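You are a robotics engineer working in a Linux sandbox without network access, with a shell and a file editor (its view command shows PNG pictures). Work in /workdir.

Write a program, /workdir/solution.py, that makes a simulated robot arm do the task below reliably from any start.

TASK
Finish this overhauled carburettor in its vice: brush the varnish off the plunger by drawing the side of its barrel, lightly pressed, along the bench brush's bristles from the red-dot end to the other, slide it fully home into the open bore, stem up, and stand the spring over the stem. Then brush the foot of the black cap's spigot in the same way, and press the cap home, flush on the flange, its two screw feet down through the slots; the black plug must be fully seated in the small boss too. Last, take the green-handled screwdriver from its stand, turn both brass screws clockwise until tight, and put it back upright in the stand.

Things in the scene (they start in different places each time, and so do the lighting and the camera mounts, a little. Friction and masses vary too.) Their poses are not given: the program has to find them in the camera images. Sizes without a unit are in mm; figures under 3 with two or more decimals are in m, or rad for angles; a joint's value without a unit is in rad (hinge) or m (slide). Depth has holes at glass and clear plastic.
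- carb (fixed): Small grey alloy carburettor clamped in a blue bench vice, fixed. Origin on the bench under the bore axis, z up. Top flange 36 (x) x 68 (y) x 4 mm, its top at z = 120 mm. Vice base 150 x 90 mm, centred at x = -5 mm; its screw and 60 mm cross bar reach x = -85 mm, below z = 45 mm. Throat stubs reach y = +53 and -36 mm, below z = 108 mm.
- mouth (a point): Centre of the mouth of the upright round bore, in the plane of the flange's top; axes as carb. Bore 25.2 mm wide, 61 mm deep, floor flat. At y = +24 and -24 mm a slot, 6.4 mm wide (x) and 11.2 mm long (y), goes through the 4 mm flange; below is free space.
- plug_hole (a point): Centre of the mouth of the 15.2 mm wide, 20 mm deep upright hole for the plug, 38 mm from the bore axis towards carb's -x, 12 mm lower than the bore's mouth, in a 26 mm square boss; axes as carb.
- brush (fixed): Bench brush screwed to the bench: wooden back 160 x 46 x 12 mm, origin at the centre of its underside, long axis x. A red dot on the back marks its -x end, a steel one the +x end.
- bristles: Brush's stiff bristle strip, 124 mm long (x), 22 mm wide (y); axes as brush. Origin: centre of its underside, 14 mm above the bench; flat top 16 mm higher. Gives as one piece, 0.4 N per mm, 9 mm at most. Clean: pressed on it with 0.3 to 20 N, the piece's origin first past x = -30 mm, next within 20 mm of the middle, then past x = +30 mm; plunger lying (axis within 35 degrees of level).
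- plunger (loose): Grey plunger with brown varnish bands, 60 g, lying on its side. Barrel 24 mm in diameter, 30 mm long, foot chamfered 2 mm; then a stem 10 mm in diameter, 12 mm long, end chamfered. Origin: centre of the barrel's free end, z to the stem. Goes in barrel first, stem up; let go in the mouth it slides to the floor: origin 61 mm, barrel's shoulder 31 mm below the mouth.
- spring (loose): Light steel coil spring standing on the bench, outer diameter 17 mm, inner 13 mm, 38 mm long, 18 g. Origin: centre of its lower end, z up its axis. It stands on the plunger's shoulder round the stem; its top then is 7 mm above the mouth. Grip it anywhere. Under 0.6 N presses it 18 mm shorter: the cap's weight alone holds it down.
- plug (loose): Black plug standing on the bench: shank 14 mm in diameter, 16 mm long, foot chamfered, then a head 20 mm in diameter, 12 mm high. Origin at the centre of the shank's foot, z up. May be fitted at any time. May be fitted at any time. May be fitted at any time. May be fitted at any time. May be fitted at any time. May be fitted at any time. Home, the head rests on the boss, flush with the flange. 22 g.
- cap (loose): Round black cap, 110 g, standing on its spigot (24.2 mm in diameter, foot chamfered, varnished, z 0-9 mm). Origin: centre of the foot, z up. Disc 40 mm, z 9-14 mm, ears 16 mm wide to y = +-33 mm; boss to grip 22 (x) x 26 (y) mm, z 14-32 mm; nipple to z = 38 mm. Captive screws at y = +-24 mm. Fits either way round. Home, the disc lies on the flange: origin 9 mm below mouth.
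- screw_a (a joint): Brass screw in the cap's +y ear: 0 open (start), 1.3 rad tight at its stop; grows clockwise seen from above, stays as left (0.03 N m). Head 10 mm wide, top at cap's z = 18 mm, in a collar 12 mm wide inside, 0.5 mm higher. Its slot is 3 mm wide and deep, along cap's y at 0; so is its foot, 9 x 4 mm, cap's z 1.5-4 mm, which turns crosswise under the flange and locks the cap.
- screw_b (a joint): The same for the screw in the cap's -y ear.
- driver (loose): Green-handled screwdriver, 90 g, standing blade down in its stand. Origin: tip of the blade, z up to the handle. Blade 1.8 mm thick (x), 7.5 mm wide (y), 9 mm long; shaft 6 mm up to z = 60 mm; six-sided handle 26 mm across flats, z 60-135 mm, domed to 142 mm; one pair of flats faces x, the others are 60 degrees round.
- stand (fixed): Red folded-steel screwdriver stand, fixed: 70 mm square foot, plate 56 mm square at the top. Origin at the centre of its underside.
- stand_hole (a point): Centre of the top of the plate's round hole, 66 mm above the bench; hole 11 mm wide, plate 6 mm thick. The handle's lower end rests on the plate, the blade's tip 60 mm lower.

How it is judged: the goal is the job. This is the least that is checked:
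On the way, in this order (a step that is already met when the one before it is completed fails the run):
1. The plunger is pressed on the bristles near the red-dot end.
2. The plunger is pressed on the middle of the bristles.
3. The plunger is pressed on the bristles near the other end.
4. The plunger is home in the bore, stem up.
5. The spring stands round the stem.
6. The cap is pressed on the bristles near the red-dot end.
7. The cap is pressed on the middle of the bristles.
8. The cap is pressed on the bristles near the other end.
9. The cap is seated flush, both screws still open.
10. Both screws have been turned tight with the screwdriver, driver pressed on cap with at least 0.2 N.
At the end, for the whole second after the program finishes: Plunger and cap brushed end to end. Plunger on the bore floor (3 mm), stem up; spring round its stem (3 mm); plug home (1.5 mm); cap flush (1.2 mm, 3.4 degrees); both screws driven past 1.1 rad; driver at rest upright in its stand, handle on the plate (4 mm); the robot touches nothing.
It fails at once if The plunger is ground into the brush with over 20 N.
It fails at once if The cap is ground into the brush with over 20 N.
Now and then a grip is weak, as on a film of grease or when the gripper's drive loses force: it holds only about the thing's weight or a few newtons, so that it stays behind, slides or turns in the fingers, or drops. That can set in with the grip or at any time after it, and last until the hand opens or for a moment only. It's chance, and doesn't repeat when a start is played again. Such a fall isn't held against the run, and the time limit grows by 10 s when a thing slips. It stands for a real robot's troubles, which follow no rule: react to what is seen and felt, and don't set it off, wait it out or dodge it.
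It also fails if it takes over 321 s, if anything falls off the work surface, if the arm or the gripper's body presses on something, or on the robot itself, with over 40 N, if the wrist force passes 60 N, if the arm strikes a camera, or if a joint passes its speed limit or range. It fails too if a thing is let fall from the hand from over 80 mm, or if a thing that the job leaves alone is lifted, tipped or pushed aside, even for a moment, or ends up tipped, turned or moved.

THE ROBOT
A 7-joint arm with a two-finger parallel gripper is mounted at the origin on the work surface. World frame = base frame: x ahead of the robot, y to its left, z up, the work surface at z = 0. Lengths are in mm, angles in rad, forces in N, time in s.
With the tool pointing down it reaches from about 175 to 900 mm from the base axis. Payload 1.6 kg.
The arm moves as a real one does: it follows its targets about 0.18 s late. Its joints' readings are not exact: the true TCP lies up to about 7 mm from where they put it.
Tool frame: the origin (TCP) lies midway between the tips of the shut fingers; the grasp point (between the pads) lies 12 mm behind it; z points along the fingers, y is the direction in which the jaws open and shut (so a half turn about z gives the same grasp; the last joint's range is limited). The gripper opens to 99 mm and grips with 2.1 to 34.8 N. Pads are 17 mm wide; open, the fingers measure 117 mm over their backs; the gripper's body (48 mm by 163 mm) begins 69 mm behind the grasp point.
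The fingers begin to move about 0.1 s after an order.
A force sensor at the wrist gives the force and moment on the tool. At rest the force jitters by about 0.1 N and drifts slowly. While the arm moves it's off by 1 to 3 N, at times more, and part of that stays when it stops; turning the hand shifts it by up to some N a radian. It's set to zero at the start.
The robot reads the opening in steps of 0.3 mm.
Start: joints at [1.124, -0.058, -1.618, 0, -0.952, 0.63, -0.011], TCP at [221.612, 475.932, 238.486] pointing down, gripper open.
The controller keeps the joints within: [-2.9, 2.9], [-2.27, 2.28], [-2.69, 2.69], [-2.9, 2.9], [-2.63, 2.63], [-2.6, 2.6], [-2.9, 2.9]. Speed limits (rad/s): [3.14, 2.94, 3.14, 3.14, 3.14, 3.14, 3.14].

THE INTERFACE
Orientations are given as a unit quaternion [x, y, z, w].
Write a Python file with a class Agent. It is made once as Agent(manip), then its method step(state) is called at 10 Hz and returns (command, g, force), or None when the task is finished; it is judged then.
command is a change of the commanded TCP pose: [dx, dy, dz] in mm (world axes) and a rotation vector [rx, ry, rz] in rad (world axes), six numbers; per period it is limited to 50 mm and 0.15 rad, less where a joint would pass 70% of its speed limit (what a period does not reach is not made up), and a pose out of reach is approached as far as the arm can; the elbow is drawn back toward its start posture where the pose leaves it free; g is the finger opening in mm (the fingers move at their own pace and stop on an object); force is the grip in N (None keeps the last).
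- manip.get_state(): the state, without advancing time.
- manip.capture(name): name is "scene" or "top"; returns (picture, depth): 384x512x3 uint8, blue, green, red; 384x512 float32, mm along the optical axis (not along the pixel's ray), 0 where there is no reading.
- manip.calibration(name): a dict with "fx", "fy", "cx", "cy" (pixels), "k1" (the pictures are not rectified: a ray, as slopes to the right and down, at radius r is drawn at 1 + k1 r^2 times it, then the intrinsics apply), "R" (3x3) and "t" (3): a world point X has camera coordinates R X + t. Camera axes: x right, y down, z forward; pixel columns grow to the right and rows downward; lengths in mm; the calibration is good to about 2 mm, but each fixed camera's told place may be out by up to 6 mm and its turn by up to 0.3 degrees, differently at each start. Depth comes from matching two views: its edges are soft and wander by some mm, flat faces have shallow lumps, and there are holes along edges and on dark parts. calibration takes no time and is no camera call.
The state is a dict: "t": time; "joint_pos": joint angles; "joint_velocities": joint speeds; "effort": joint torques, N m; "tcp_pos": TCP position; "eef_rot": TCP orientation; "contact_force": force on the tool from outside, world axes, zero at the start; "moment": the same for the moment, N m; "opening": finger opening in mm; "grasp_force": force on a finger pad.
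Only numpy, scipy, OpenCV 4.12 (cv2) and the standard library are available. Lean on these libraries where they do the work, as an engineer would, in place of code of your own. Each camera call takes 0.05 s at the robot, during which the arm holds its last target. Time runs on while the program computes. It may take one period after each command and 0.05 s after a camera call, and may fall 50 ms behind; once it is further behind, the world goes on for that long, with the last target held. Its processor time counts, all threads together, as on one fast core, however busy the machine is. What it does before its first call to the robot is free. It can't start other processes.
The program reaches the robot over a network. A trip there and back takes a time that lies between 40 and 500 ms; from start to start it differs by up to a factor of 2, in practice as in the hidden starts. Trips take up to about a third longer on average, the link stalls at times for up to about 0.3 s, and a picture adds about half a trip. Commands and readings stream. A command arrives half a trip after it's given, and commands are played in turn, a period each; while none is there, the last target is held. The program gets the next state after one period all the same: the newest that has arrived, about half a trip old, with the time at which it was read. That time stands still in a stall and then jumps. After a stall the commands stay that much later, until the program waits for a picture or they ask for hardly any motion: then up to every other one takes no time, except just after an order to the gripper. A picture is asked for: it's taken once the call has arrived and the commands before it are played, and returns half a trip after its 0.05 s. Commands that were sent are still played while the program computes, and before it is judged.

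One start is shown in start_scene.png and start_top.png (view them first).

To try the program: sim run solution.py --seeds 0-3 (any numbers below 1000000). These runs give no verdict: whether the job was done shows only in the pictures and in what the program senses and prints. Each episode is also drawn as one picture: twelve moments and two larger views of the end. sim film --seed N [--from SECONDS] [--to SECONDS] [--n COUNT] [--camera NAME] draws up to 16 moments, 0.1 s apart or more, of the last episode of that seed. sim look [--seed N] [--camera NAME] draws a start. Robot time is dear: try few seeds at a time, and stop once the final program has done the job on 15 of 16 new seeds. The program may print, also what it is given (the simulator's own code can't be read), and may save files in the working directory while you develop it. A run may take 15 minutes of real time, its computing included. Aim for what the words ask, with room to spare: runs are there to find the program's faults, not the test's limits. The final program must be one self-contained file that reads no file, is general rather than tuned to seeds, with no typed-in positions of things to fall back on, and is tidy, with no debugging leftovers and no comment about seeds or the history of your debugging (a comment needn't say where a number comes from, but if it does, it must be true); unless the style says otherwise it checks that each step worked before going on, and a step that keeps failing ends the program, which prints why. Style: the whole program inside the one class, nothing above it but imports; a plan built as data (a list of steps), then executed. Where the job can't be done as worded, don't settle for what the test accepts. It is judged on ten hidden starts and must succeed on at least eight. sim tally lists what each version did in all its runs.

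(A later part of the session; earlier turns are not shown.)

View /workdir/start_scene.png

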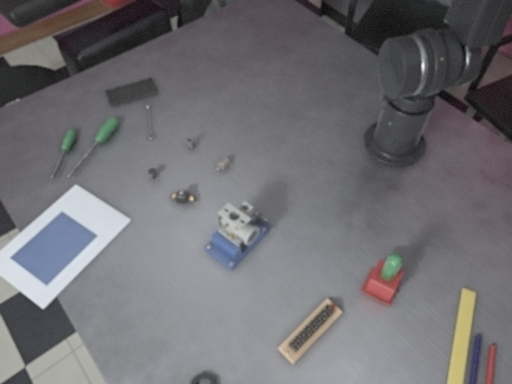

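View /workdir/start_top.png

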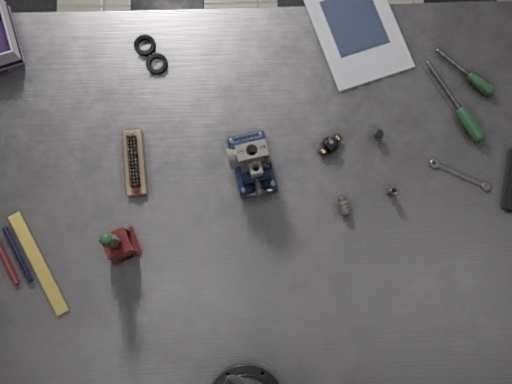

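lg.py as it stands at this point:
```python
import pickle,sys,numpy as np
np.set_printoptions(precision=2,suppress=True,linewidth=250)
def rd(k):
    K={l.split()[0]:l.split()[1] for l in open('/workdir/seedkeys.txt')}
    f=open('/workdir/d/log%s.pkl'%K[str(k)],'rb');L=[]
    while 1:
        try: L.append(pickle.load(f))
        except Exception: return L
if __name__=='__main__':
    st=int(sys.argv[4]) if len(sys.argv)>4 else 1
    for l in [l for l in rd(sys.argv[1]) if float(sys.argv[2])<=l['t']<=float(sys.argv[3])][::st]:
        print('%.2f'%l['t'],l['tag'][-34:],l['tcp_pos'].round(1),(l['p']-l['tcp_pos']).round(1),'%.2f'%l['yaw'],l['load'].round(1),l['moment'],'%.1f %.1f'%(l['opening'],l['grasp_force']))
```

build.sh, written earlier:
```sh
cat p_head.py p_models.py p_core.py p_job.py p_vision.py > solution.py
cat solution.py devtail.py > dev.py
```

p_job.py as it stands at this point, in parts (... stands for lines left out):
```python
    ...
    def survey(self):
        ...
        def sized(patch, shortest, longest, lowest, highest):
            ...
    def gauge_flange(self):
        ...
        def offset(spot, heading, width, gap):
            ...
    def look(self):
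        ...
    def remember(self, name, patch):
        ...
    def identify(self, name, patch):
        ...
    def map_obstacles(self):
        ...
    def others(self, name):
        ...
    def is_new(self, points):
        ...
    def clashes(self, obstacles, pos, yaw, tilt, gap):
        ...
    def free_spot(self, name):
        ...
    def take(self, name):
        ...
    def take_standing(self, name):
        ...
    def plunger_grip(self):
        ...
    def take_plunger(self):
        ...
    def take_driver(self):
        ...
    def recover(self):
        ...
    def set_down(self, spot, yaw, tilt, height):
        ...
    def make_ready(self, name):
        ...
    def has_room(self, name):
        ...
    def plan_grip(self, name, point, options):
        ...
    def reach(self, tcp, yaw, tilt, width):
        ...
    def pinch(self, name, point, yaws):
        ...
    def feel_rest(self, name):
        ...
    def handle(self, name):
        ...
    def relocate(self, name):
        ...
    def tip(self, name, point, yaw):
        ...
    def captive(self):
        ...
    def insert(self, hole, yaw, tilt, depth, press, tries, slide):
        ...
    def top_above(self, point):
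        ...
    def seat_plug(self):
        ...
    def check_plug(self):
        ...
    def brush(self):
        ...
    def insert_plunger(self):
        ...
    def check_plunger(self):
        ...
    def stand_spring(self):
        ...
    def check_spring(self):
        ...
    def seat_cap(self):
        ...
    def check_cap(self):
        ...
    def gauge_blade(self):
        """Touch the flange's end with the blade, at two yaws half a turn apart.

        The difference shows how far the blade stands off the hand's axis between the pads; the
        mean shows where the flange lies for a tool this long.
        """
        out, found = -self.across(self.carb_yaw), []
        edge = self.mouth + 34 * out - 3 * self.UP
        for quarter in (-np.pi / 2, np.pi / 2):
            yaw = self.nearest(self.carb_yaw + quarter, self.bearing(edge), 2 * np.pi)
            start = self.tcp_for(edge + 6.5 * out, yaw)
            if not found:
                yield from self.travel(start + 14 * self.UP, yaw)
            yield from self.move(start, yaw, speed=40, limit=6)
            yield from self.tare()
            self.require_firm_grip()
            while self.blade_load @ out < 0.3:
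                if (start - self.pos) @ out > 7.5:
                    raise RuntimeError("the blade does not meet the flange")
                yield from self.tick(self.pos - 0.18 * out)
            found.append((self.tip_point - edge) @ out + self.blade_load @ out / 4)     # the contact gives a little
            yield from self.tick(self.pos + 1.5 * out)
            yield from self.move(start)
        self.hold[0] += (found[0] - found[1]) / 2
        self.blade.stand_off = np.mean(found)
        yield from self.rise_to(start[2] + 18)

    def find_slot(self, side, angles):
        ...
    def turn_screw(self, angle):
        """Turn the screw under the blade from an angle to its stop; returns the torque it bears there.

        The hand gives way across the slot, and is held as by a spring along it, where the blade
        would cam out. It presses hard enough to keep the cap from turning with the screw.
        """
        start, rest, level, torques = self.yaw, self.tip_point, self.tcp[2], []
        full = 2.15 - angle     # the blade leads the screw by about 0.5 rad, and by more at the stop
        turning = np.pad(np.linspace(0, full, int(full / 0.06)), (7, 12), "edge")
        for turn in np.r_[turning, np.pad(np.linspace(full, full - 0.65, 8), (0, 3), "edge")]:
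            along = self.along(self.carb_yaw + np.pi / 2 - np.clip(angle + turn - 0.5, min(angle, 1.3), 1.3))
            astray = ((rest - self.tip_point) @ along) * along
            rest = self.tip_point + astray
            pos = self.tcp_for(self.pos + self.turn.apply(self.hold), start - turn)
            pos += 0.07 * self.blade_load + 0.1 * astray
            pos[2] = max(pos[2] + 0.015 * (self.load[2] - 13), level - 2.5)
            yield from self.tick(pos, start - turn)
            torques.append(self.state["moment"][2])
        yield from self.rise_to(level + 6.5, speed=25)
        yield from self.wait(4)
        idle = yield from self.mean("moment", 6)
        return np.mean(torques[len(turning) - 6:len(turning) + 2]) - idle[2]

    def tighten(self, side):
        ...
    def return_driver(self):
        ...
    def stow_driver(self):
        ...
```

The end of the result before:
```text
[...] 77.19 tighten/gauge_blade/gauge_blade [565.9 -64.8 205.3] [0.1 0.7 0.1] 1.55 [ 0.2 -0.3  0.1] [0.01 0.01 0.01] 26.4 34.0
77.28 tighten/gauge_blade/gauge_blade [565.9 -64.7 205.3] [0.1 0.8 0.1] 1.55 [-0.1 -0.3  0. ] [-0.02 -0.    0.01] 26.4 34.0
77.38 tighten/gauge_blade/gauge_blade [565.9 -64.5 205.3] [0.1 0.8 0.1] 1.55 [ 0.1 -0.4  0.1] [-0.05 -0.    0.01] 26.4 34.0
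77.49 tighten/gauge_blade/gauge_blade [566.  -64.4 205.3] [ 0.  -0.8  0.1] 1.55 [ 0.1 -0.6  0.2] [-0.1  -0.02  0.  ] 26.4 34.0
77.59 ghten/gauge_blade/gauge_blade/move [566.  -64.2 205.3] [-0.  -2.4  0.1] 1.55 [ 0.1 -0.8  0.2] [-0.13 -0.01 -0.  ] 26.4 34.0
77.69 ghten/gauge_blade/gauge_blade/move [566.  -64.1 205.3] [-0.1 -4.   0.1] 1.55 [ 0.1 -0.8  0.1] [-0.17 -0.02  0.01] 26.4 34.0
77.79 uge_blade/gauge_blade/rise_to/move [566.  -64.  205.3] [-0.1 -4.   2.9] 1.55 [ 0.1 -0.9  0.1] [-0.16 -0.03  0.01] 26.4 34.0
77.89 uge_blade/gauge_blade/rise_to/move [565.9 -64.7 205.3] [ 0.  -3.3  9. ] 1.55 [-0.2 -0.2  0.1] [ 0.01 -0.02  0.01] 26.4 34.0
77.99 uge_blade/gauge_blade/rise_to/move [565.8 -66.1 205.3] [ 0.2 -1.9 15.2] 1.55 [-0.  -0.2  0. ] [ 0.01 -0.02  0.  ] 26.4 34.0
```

```bash
cd /workdir && grep -B3 -A12 "42.7 s" last.txt | head -30; python3 lg.py 105 72.5 80 2 | cut -c1-150
```

```text
       28.1 close 22.0 -> 21.8  f 32/32.0 yaw -64 d [-0.  -0.  -0.1] [ 0.3 -0.9 -0.4]
       37.8 insert [ 0.5  0.  -8.8] [-1.3 -0.3  8.8]
       42.7 height err -0.16
     42.7 s  done: press the cap home
       48.3 close 28.0 -> 25.8  f 8/8.0 yaw -16 d [-0.1  0.  -0.1] [-0.1  0.   0.3]
       52.2 close 28.0 -> 28.8  f 34/34.0 yaw 74 d [-0.2 -0.1 -0.1] [-0.3 -0.  -0.1]
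       55.0 close 28.0 -> 25.8  f 34/7.0 yaw 90 d [-0.1 -0.  -0.1] [-0.1  0.1 -0. ]
       57.0 close 28.0 -> 25.8  f 34/34.0 yaw 90 d [-0.1 -0.  -0. ] [-0.   0.1  0.1]
       73.3 blade [-0.77  0.   85.  ] 3.34
     79.4 s  could not tighten the first screw: the screwdriver has slid in the fingers
    Giving up: could not tighten the first screw in 1 tries.
seed 106: ran (119.57 s, 0.19 s of it while the program computed)
  peaks (forces smoothed over 0.04 s; joint_speed as a share of its limit): {'wrist_N': 20.24, 'joint_speed': 0.56}
  printed:
    KEY 56206
      0.6 s  done: find everything
72.53 tighten/gauge_blade/gauge_blade [544.2  25.1 205.4] [0.1 0.7 0. ] 1.58 [-0.2 -0.3 -0.1] [-0.03 -0.01  0.01] 25.8 34.0
72.72 tighten/gauge_blade/gauge_blade [544.2  25.3 205.4] [ 0.1 -0.8  0. ] 1.58 [-0.1 -0.8 -0.1] [-0.15 -0.02  0.02] 25.8 34.0
72.92 uge_blade/gauge_blade/rise_to/move [544.2  25.4 205.4] [ 0.2 -2.7  2.8] 1.58 [-0.2 -1.3  0.1] [-0.3  -0.03  0.02] 25.8 34.0
73.13 uge_blade/gauge_blade/rise_to/move [544.3  24.  205.4] [ 0.1 -1.3 15.2] 1.58 [-0.1 -0.1 -0.2] [ 0.01 -0.02  0.01] 25.8 34.0
73.33 n/find_slot/find_slot/rise_to/move [543.9  22.9 211.3] [ 0.5 -0.2 12. ] 1.58 [ 0.1  0.3 -0.3] [ 0.01 -0.    0.02] 25.8 34.0
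73.53 tighten/find_slot/find_slot/wait [544.9  22.8 222.1] [-0.5 -0.1  1.3] 1.58 [ 0.1 -0.3 -0. ] [ 0.02 -0.02  0.  ] 25.8 34.0
73.73 tighten/find_slot/find_slot/move [544.2  22.7 223.2] [-0.  12.   0.2] 1.58 [-0.  -0.1 -0.3] [ 0.02 -0.02  0.02] 25.8 34.0
73.92 en/find_slot/find_slot/tare/settle [544.1  25.  223.4] [ 0.  13.9  0. ] 1.58 [-0.5 -0.5 -0.4] [-0.01 -0.02 -0.  ] 25.8 34.0
74.13 en/find_slot/find_slot/tare/settle [543.9  36.3 223.3] [0.3 2.6 0. ] 1.58 [ 0.3  0.4 -0.4] [ 0.05 -0.    0.01] 25.8 34.0
74.33 tighten/find_slot/find_slot/tare [543.8  38.7 223.2] [0.4 0.1 0.1] 1.58 [ 0.1  0.  -0. ] [ 0.   -0.    0.02] 25.8 34.0
74.53 ighten/find_slot/find_slot/descend [543.9  38.8 223.3] [ 0.3  0.1 -0.7] 1.58 [-0.  -0.1 -0. ] [ 0.01 -0.01 -0.01] 25.8 34.0
74.73 ighten/find_slot/find_slot/descend [544.   38.8 223.3] [ 0.1  0.  -2.5] 1.58 [ 0.  -0.  -0.1] [ 0.01 -0.01  0.02] 25.8 34.0
74.93 ighten/find_slot/find_slot/descend [544.3  38.9 222.6] [-0.2 -0.1 -2. ] 1.58 [ 0.  -0.1  0. ] [ 0.02 -0.01  0.01] 25.8 34.0
75.12 ighten/find_slot/find_slot/descend [544.   38.9 220.5] [ 0.2 -0.1 -1.3] 1.58 [ 0.1 -0.2 -0.1] [ 0.02 -0.    0.01] 25.8 34.0
75.33 ighten/find_slot/find_slot/descend [544.1  38.9 220.1] [ 0.  -0.1 -1.9] 1.58 [ 0.  -0.1  0.1] [ 0.01 -0.01  0.01] 25.8 34.0
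75.53 ighten/find_slot/find_slot/descend [544.   38.9 218.9] [ 0.1 -0.1 -1.7] 1.58 [-0.1  0.1  0.3] [ 0.   -0.01  0.02] 25.8 34.0
75.73 ighten/find_slot/find_slot/descend [544.   38.9 217.9] [ 0.1 -0.  -1.7] 1.58 [-0.1 -0.   0.3] [ 0.01 -0.01  0.01] 25.8 34.0
75.93 ighten/find_slot/find_slot/descend [544.1  38.8 217.2] [ 0.1 -0.  -0.7] 1.58 [-0.5  0.1  3.1] [0.01 0.13 0.01] 25.8 34.0
76.12 ighten/find_slot/find_slot/descend [544.2  38.8 216.9] [-0.   0.  -0.7] 1.58 [-1.3 -0.1  7.4] [-0.01  0.36 -0.  ] 25.8 34.0
76.32 ighten/find_slot/find_slot/descend [544.2  38.8 216.9] [-0.   0.  -0.7] 1.58 [-1.3 -0.   7.2] [0.   0.35 0.02] 25.8 34.0
76.53 n/find_slot/find_slot/rise_to/move [544.2  38.8 216.9] [-0.   0.   3.4] 1.58 [-1.3  0.   7.3] [0.   0.36 0.01] 25.8 34.0
76.73 tighten/find_slot/find_slot/wait [544.3  38.8 217.2] [-0.1  0.   3.1] 1.58 [-0.5 -0.1  1.8] [0.01 0.09 0.  ] 25.8 34.0
76.93 tighten/find_slot/find_slot/move [544.1  38.8 219.1] [-0.  -0.   1.3] 1.51 [-0.  -0.   0.1] [ 0.03 -0.01  0.01] 25.8 34.0
77.13 tighten/find_slot/find_slot/move [544.1  38.8 220. ] [-0.1 -0.2  0.4] 1.31 [-0.5 -0.2  0.3] [ 0.   -0.01  0.01] 25.8 34.0
77.33 tighten/find_slot/find_slot/move [544.   38.8 220.1] [-0.2 -0.3  0.2] 1.06 [ 0.3 -0.5  0.6] [ 0.01 -0.02  0.01] 25.8 34.0
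77.53 tighten/find_slot/find_slot/move [544.   38.8 220.3] [-0.3 -0.5  0.1] 0.81 [ 0.6 -0.3 -0.3] [0.01 0.01 0.02] 25.8 34.0
77.73 tighten/find_slot/find_slot/move [543.9  38.8 220.5] [-0.4 -0.6 -0.1] 0.61 [0.  0.5 0.4] [ 0.01 -0.01  0.01] 25.8 34.0
77.92 tighten/find_slot/find_slot/move [543.9  38.8 220.7] [-0.4 -0.7 -0.3] 0.54 [ 1.1 -0.7 -0.4] [ 0.   -0.01  0.01] 25.8 34.0
78.12 tighten/find_slot/find_slot/settle [543.9  38.8 220.8] [-0.4 -0.7 -0.4] 0.54 [ 0.4 -0.4  0.5] [ 0.01 -0.01 -0.01] 25.8 34.0
78.33 tighten/find_slot/find_slot/settle [543.7  38.7 220.7] [-0.2 -0.6 -0.3] 0.54 [ 0.7 -0.2 -0. ] [ 0.01 -0.01  0.01] 25.8 34.0
78.52 ighten/find_slot/find_slot/descend [543.5  38.3 220.4] [ 0.  -0.2 -0.6] 0.54 [ 0.5 -0.2 -0.1] [ 0.02 -0.01  0.01] 25.8 34.0
78.72 ighten/find_slot/find_slot/descend [543.4  38.1 220.3] [ 0.1  0.  -1.5] 0.54 [ 0.5 -0.2 -0.1] [ 0.01 -0.01  0.02] 25.8 34.0
78.93 ighten/find_slot/find_slot/descend [543.3  38.1 220. ] [ 0.2  0.1 -0.7] 0.54 [ 0.4 -0.1  2.9] [0.03 0.02 0.  ] 25.8 34.0
79.12 ighten/find_slot/find_slot/descend [543.4  38.1 219.6] [ 0.   0.1 -0.7] 0.54 [-0.  -0.1  6.6] [0.05 0.16 0.01] 25.8 34.0
79.33 ighten/find_slot/find_slot/descend [543.4  38.1 219.6] [ 0.1  0.1 -0.7] 0.54 [-0.1 -0.1  6.3] [0.06 0.15 0.02] 25.8 34.0
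```

```bash
cd /workdir && python3 - <<'E'
s=open('p_job.py').read()
s=s.replace("found.append((self.tip_point - edge) @ out + self.blade_load @ out / 4)     # the contact gives a little","found.append((self.tip_point - edge + self.blade_load / 1.1) @ out)     # the tip gives 1 mm under 1.1 N")
s=s.replace("        yield from self.rise_to(level + 6.5, speed=25)\n","        yield from self.move(np.r_[self.tcp[:2], level + 6.5], speed=25)\n")
open('p_job.py','w').write(s)
E
sh build.sh; cat p_models.py p_vision.py; sed -n 328,362p p_job.py; awk 'length>120{print FILENAME":"FNR": "length}' p_*.py
```

```text
    # Models for the camera. A solid is (paint of its ends, paint of its side, x, y, diameter or
    # (x, y) size, z0, z1). Each model has a radius and its rest poses: (tilt about y in degrees,
    # height of the origin, distance along z from the origin to the middle).
    HOLE = 9
    MODELS = {
        "carb": ([(1, 2, 0, 0, (36, 68), 116, 120), (HOLE, 1, 0, 0, 25.2, 119, 120.1),
                  (4, 4, 0, 24, (6.4, 11.2), 119, 120.1), (4, 4, 0, -24, (6.4, 11.2), 119, 120.1),
                  (1, 2, -38, 0, (26, 26), 84, 108), (HOLE, 1, -38, 0, 15.2, 107, 108.1),
                  (2, 2, 0, 8.5, (38, 89), 60, 100), (5, 5, -5, 0, (150, 90), 0, 12),
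                  (5, 5, 0, 0, (80, 76), 0, 50)], 95, {"up": (0, 0, 0)}),
        "brush": ([(1, 1, 0, 0, (160, 46), 0, 12), (2, 2, 0, 0, (124, 22), 14, 30)], 85, {"up": (0, 0, 0)}),
        "stand": ([(1, 1, 0, 0, (70, 70), 0, 4), (2, 1, 0, 0, (56, 56), 4, 66),
                   (3, 3, 0, 0, 27, 66, 141), (3, 3, 0, 0, 18, 141, 148)], 70, {"up": (0, 0, 0)}),
        "driver": ([(2, 2, 0, 0, 6, 0, 60), (1, 1, 0, 0, 27, 60, 139)], 80, {"lying": (90, 13, 95)}),
        "cap": ([(1, 1, 0, 0, 24.2, 0, 9), (1, 1, 0, 0, 40, 9, 14), (1, 1, 0, 0, (16, 66), 9, 14),
                 (1, 1, 0, 0, (22, 26), 14, 32), (3, 3, 0, 0, 9, 32, 38),
                 (2, 1, 0, 24, 12, 14, 18), (2, 1, 0, -24, 12, 14, 18)], 38,
                {"up": (0, 0, 0), "leaning": (45, 8, 16), "lying": (117, 22.5, 16)}),
        "plunger": ([(1, 1, 0, 0, 24, 0, 30), (2, 2, 0, 0, 10, 30, 42)], 28,
                    {"lying": (90, 12, 17), "up": (0, 0, 0)}),
        "plug": ([(1, 1, 0, 0, 14, 0, 16), (1, 1, 0, 0, 20, 16, 28)], 28, {"up": (0, 0, 0), "lying": (85, 8.5, 16)}),
        "spring": ([(2, 1, 0, 0, 17, 0, 37.9), (HOLE, 1, 0, 0, 13, 37, 38)], 28,
                   {"up": (0, 0, 0), "lying": (90, 8.5, 19)}),
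    }
    # Weights of brightness and warmth in a fit, for parts whose thin end a shadow would mimic.
    HUE_WEIGHTS = {"plunger": (0, 70), "driver": (0, 0)}

    # ------------------------------------------------------------------ vision

    def photograph(self, frames=4):
        """Average a few top views; returns colour, world points and height over the bench."""
        shots = [self.manip.capture("top") for _ in range(frames)]
        colour = np.mean([s[0] for s in shots], axis=0).astype(np.float32)
        depths = np.array([s[1] for s in shots])
        count = (depths > 0).sum(axis=0)
        depth = np.where(count > 0, depths.sum(axis=0) / np.maximum(count, 1), np.nan)
        if self.eye is None:
            self.level_camera(depth)
        points = self.eye + self.rays(*np.mgrid[:depth.shape[0], :depth.shape[1]]) * depth[..., None]
        self.colour, self.points = colour, points
        self.height = np.nan_to_num(points[..., 2]).astype(np.float32)

    def rays(self, rows, cols):
        """World directions of pixels, scaled to unit depth."""
        c = self.lens
        x, y = (cols - c["cx"]) / c["fx"], (rows - c["cy"]) / c["fy"]
        scale = 1.0
        for _ in range(3):
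            scale = 1 / (1 + c["k1"] * (x * x + y * y) * scale ** 2)
        return np.stack([x * scale, y * scale, np.ones_like(x)], axis=-1) @ self.view

    def pixel(self, points):
        """Row and column at which points are drawn."""
        c = self.lens
        x, y, z = ((points - self.eye) @ self.view.T).T
        scale = (1 + c["k1"] * (x * x + y * y) / z ** 2) / z
        return y * scale * c["fy"] + c["cy"], x * scale * c["fx"] + c["cx"]

    def centre(self, patch):
        return self.points[patch].mean(axis=0)[:2]

    def level_camera(self, depth):
        """Correct the camera's told tilt and height so that the bench is the plane z = 0."""
        self.view = np.array(self.lens["R"])
        self.eye = -self.view.T @ np.array(self.lens["t"])
        rows, cols = np.mgrid[:depth.shape[0]:3, :depth.shape[1]:3]
        p = self.eye + self.rays(rows, cols) * depth[::3, ::3, None]
        p = p[np.abs(p[..., 2]) < 20]
        design = np.c_[p[:, :2] - self.eye[:2], np.ones(len(p))]
        keep = np.ones(len(p), bool)
        for band in (8, 4, 3, 3):
            plane = np.linalg.lstsq(design[keep], p[keep, 2], rcond=None)[0]
            keep = np.abs(design @ plane - p[:, 2]) < band
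        self.view = self.view @ Rotation.from_rotvec([-plane[1], plane[0], 0]).as_matrix().T
        self.eye[2] -= plane[2]

    @staticmethod
    def cast(solids, origin, rays):
        """Ray-cast upright boxes and cylinders; returns the range and paint of each first hit."""
        inverse = 1 / np.where(np.abs(rays) < 1e-6, 1e-6, rays)
        flat = rays[0] ** 2 + rays[1] ** 2 + 1e-9
        reach = np.full(rays.shape[1], np.inf, np.float32)
        paint = np.zeros(rays.shape[1], int)
        for top, side, x, y, size, z0, z1 in solids:
            ox, oy = float(origin[0] - x), float(origin[1] - y)
            if np.isscalar(size):
                mid = -(ox * rays[0] + oy * rays[1]) / flat
                gap = (size / 2) ** 2 - (ox * rays[1] - oy * rays[0]) ** 2 / flat
                half = np.where(gap > 0, np.sqrt(np.abs(gap) / flat), -1)
                near, far = mid - half, mid + half
            else:
                mx, hx = -ox * inverse[0], np.abs(size[0] / 2 * inverse[0])
                my, hy = -oy * inverse[1], np.abs(size[1] / 2 * inverse[1])
                near, far = np.maximum(mx - hx, my - hy), np.minimum(mx + hx, my + hy)
            mz, hz = float((z0 + z1) / 2 - origin[2]) * inverse[2], np.abs((z1 - z0) / 2 * inverse[2])
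            entry = np.maximum(near, mz - hz)
            hit = (entry < np.minimum(far, mz + hz)) & (entry < reach)
            reach[hit] = entry[hit]
            paint[hit] = np.where(near[hit] < entry[hit], top, side)
        return reach, paint

    def fit(self, name, rest, spot, yaws, floor=0.0):
        """Match a model, lying in one of its rest poses near a spot, to the last photograph."""
        solids, radius, _ = self.MODELS[name]
        tilt, lift, middle = self.MODELS[name][2][rest]
        lean = Rotation.from_euler("y", tilt, degrees=True).as_matrix()
        row, col = self.pixel(np.r_[spot, floor + 0.6 * self.crown(name, rest)])
        half = int(radius * self.lens["fx"] / self.eye[2]) + 7
        r0, r1 = max(int(row) - half, 0), min(int(row) + half, self.height.shape[0])
        c0, c1 = max(int(col) - half, 0), min(int(col) + half, self.height.shape[1])
        shape = (r1 - r0, c1 - c0)
        sub = 2 if radius < 60 else 1
        rows, cols = np.mgrid[:shape[0] * sub, :shape[1] * sub]
        rays = self.rays(r0 + (rows + 0.5) / sub - 0.5, c0 + (cols + 0.5) / sub - 0.5)
        rays = rays.reshape(-1, 3).T.astype(np.float32)
        height = self.height[r0:r1, c0:c1]
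        if self.backdrop is not None:       # leave out what was there before
            height = np.where(height > self.backdrop[r0:r1, c0:c1] + 4, height, floor)
        seen = np.isfinite(self.points[r0:r1, c0:c1, 2])
        logs = np.log(self.colour[r0:r1, c0:c1].reshape(-1, 3) + 10)
        hue = np.c_[logs.mean(axis=1), logs[:, 2] - logs[:, 0]] * self.HUE_WEIGHTS.get(name, (7, 40))
        hue -= np.median(hue, axis=0)
        paints = sorted({p for s in solids for p in s[:2]})

        def soften(layer, sigma):
            layer = layer.reshape(rows.shape).astype(np.float32)
            return cv2.GaussianBlur(cv2.resize(layer, shape[::-1], interpolation=cv2.INTER_AREA), (0, 0), sigma)

        def placed(x):
            turn = Rotation.from_euler("z", x[2] / radius).as_matrix() @ lean
            axis = turn[:, 2]
            return turn, np.array([x[0] - middle * axis[0], x[1] - middle * axis[1], floor + lift])

        def misfit(x):
            turn, origin = placed(x)
            reach, paint = self.cast(solids, turn.T @ (self.eye - origin), turn.T.astype(np.float32) @ rays)
            reach[paint == self.HOLE] += 18
            drawn = soften(np.where(paint > 0, self.eye[2] + reach * rays[2], floor), 1.3)
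            relief = np.log1p(((drawn - height)[seen] / 7) ** 2).sum()
            layers = [(paint == 1) + 0.5 * (paint == 2)] if name == "plunger" else [paint == p for p in paints]
            cover = np.stack([np.ones(len(hue))] + [soften(layer, 1.0).ravel() for layer in layers], axis=1)
            shades = np.linalg.solve(cover.T @ cover + 0.01 * np.eye(cover.shape[1]), cover.T @ hue)
            return relief + np.log1p((hue - cover @ shades) ** 2).sum(), relief, shades

        def refined(start):
            return minimize(lambda x: misfit(x)[0], start, method="Nelder-Mead",
                            options={"initial_simplex": start + np.vstack([np.zeros(3), 3 * np.eye(3)]),
                                     "xatol": 0.1, "fatol": np.inf, "maxfev": 120})

        start = min((np.r_[spot, yaw * radius] for yaw in yaws), key=lambda x: misfit(x)[0])
        starts = [start, start + [0, 0, np.pi * radius]] if 0 < tilt < 180 else [start]
        best = min(map(refined, starts), key=lambda r: r.fun).x
        cost, relief, shades = misfit(best)
        blank = np.log1p(((height - floor)[seen] / 7) ** 2).sum() + np.log1p(hue ** 2).sum()
        turn, origin = placed(best)
        return SimpleNamespace(name=name, rest=rest, spot=best[:2], yaw=best[2] / radius, origin=origin,
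                               axis=turn[:, 2], floor=floor, gain=blank - cost, blank=blank,
                               shades=dict(zip(paints, shades[1:])))

    def crown(self, name, rest):
        """Height of the top of a model in a rest pose."""
        solids, _, rests = self.MODELS[name]
        tilt, lift = np.radians(rests[rest][0]), rests[rest][1]
        return lift + max(max(z0 * np.cos(tilt), z1 * np.cos(tilt)) + np.atleast_1d(size)[0] / 2 * np.sin(tilt)
                          for _, _, _, _, size, z0, z1 in solids)

    def blobs(self, mask, least):
        """Pixel masks of the connected patches of a mask, largest first."""
        _, labels, stats, _ = cv2.connectedComponentsWithStats(mask.astype(np.uint8))
        order = 1 + np.argsort(-stats[1:, cv2.CC_STAT_AREA])
        return [labels == k for k in order if stats[k, cv2.CC_STAT_AREA] >= least]
        return all(self.clashes(self.others(name), *pose, 44).sum() < 4 for pose in poses)

    def plan_grip(self, name, point, options):
        """Of the (yaw, width) options for gripping a point, each with several tilts, the one with most room."""
        obstacles, floor = self.others(name), self.things[name].floor + self.shift[2]
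        radial, grips = self.bearing(point), []
        for rank, (yaw, width) in enumerate(options):
            yaw = self.nearest(yaw, radial)
            for tilt in (0.0, -0.45, 0.45):
                tcp = point + 6 * self.attitude(yaw, tilt).apply(self.UP)
                tcp[2] = max(tcp[2], floor + 2.5 + 8.5 * abs(np.sin(tilt)))
                fingers, body = self.clashes(obstacles, tcp, yaw, tilt, width + 16)
                if body < 3:
                    grips.append((fingers + 3 * body + 3 * abs(tilt) + 0.1 * rank, tcp, yaw, tilt, width))
                if fingers + body == rank == tilt == 0:
                    return grips[0][1:]
        if not grips:
            raise RuntimeError(f"the {name} lies where the hand cannot get at it")
        return min(grips, key=lambda grip: grip[0])[1:]

    def reach(self, tcp, yaw, tilt, width):
        """Bring the open fingers down round something, by feel."""
        self.gap = width + 16.0
        if np.linalg.norm(tcp[:2] - self.pos[:2]) > 20 or abs(yaw - self.yaw) + abs(tilt - self.tilt) > 0.1:
            yield from self.travel(tcp + 24 * self.UP, yaw, tilt)
        yield from self.move(np.r_[tcp[:2], max(tcp[2], self.pos[2])], yaw, tilt)
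        yield from self.tare()
        if (yield from self.descend(tcp[2], 3.0, slow_below=-np.inf)):
            yield from self.rise_to(self.tcp[2] + 0.5)

    def pinch(self, name, point, yaws):
        """Measure what is at a point with a light pinch, and let go again."""
        yield from self.reach(*self.plan_grip(name, point, [(yaw, 26) for yaw in yaws]))
        opening = yield from self.close(16, 8.0)
        yield from self.open(42.0)
p_job.py:396: 132
p_job.py:588: 122
```

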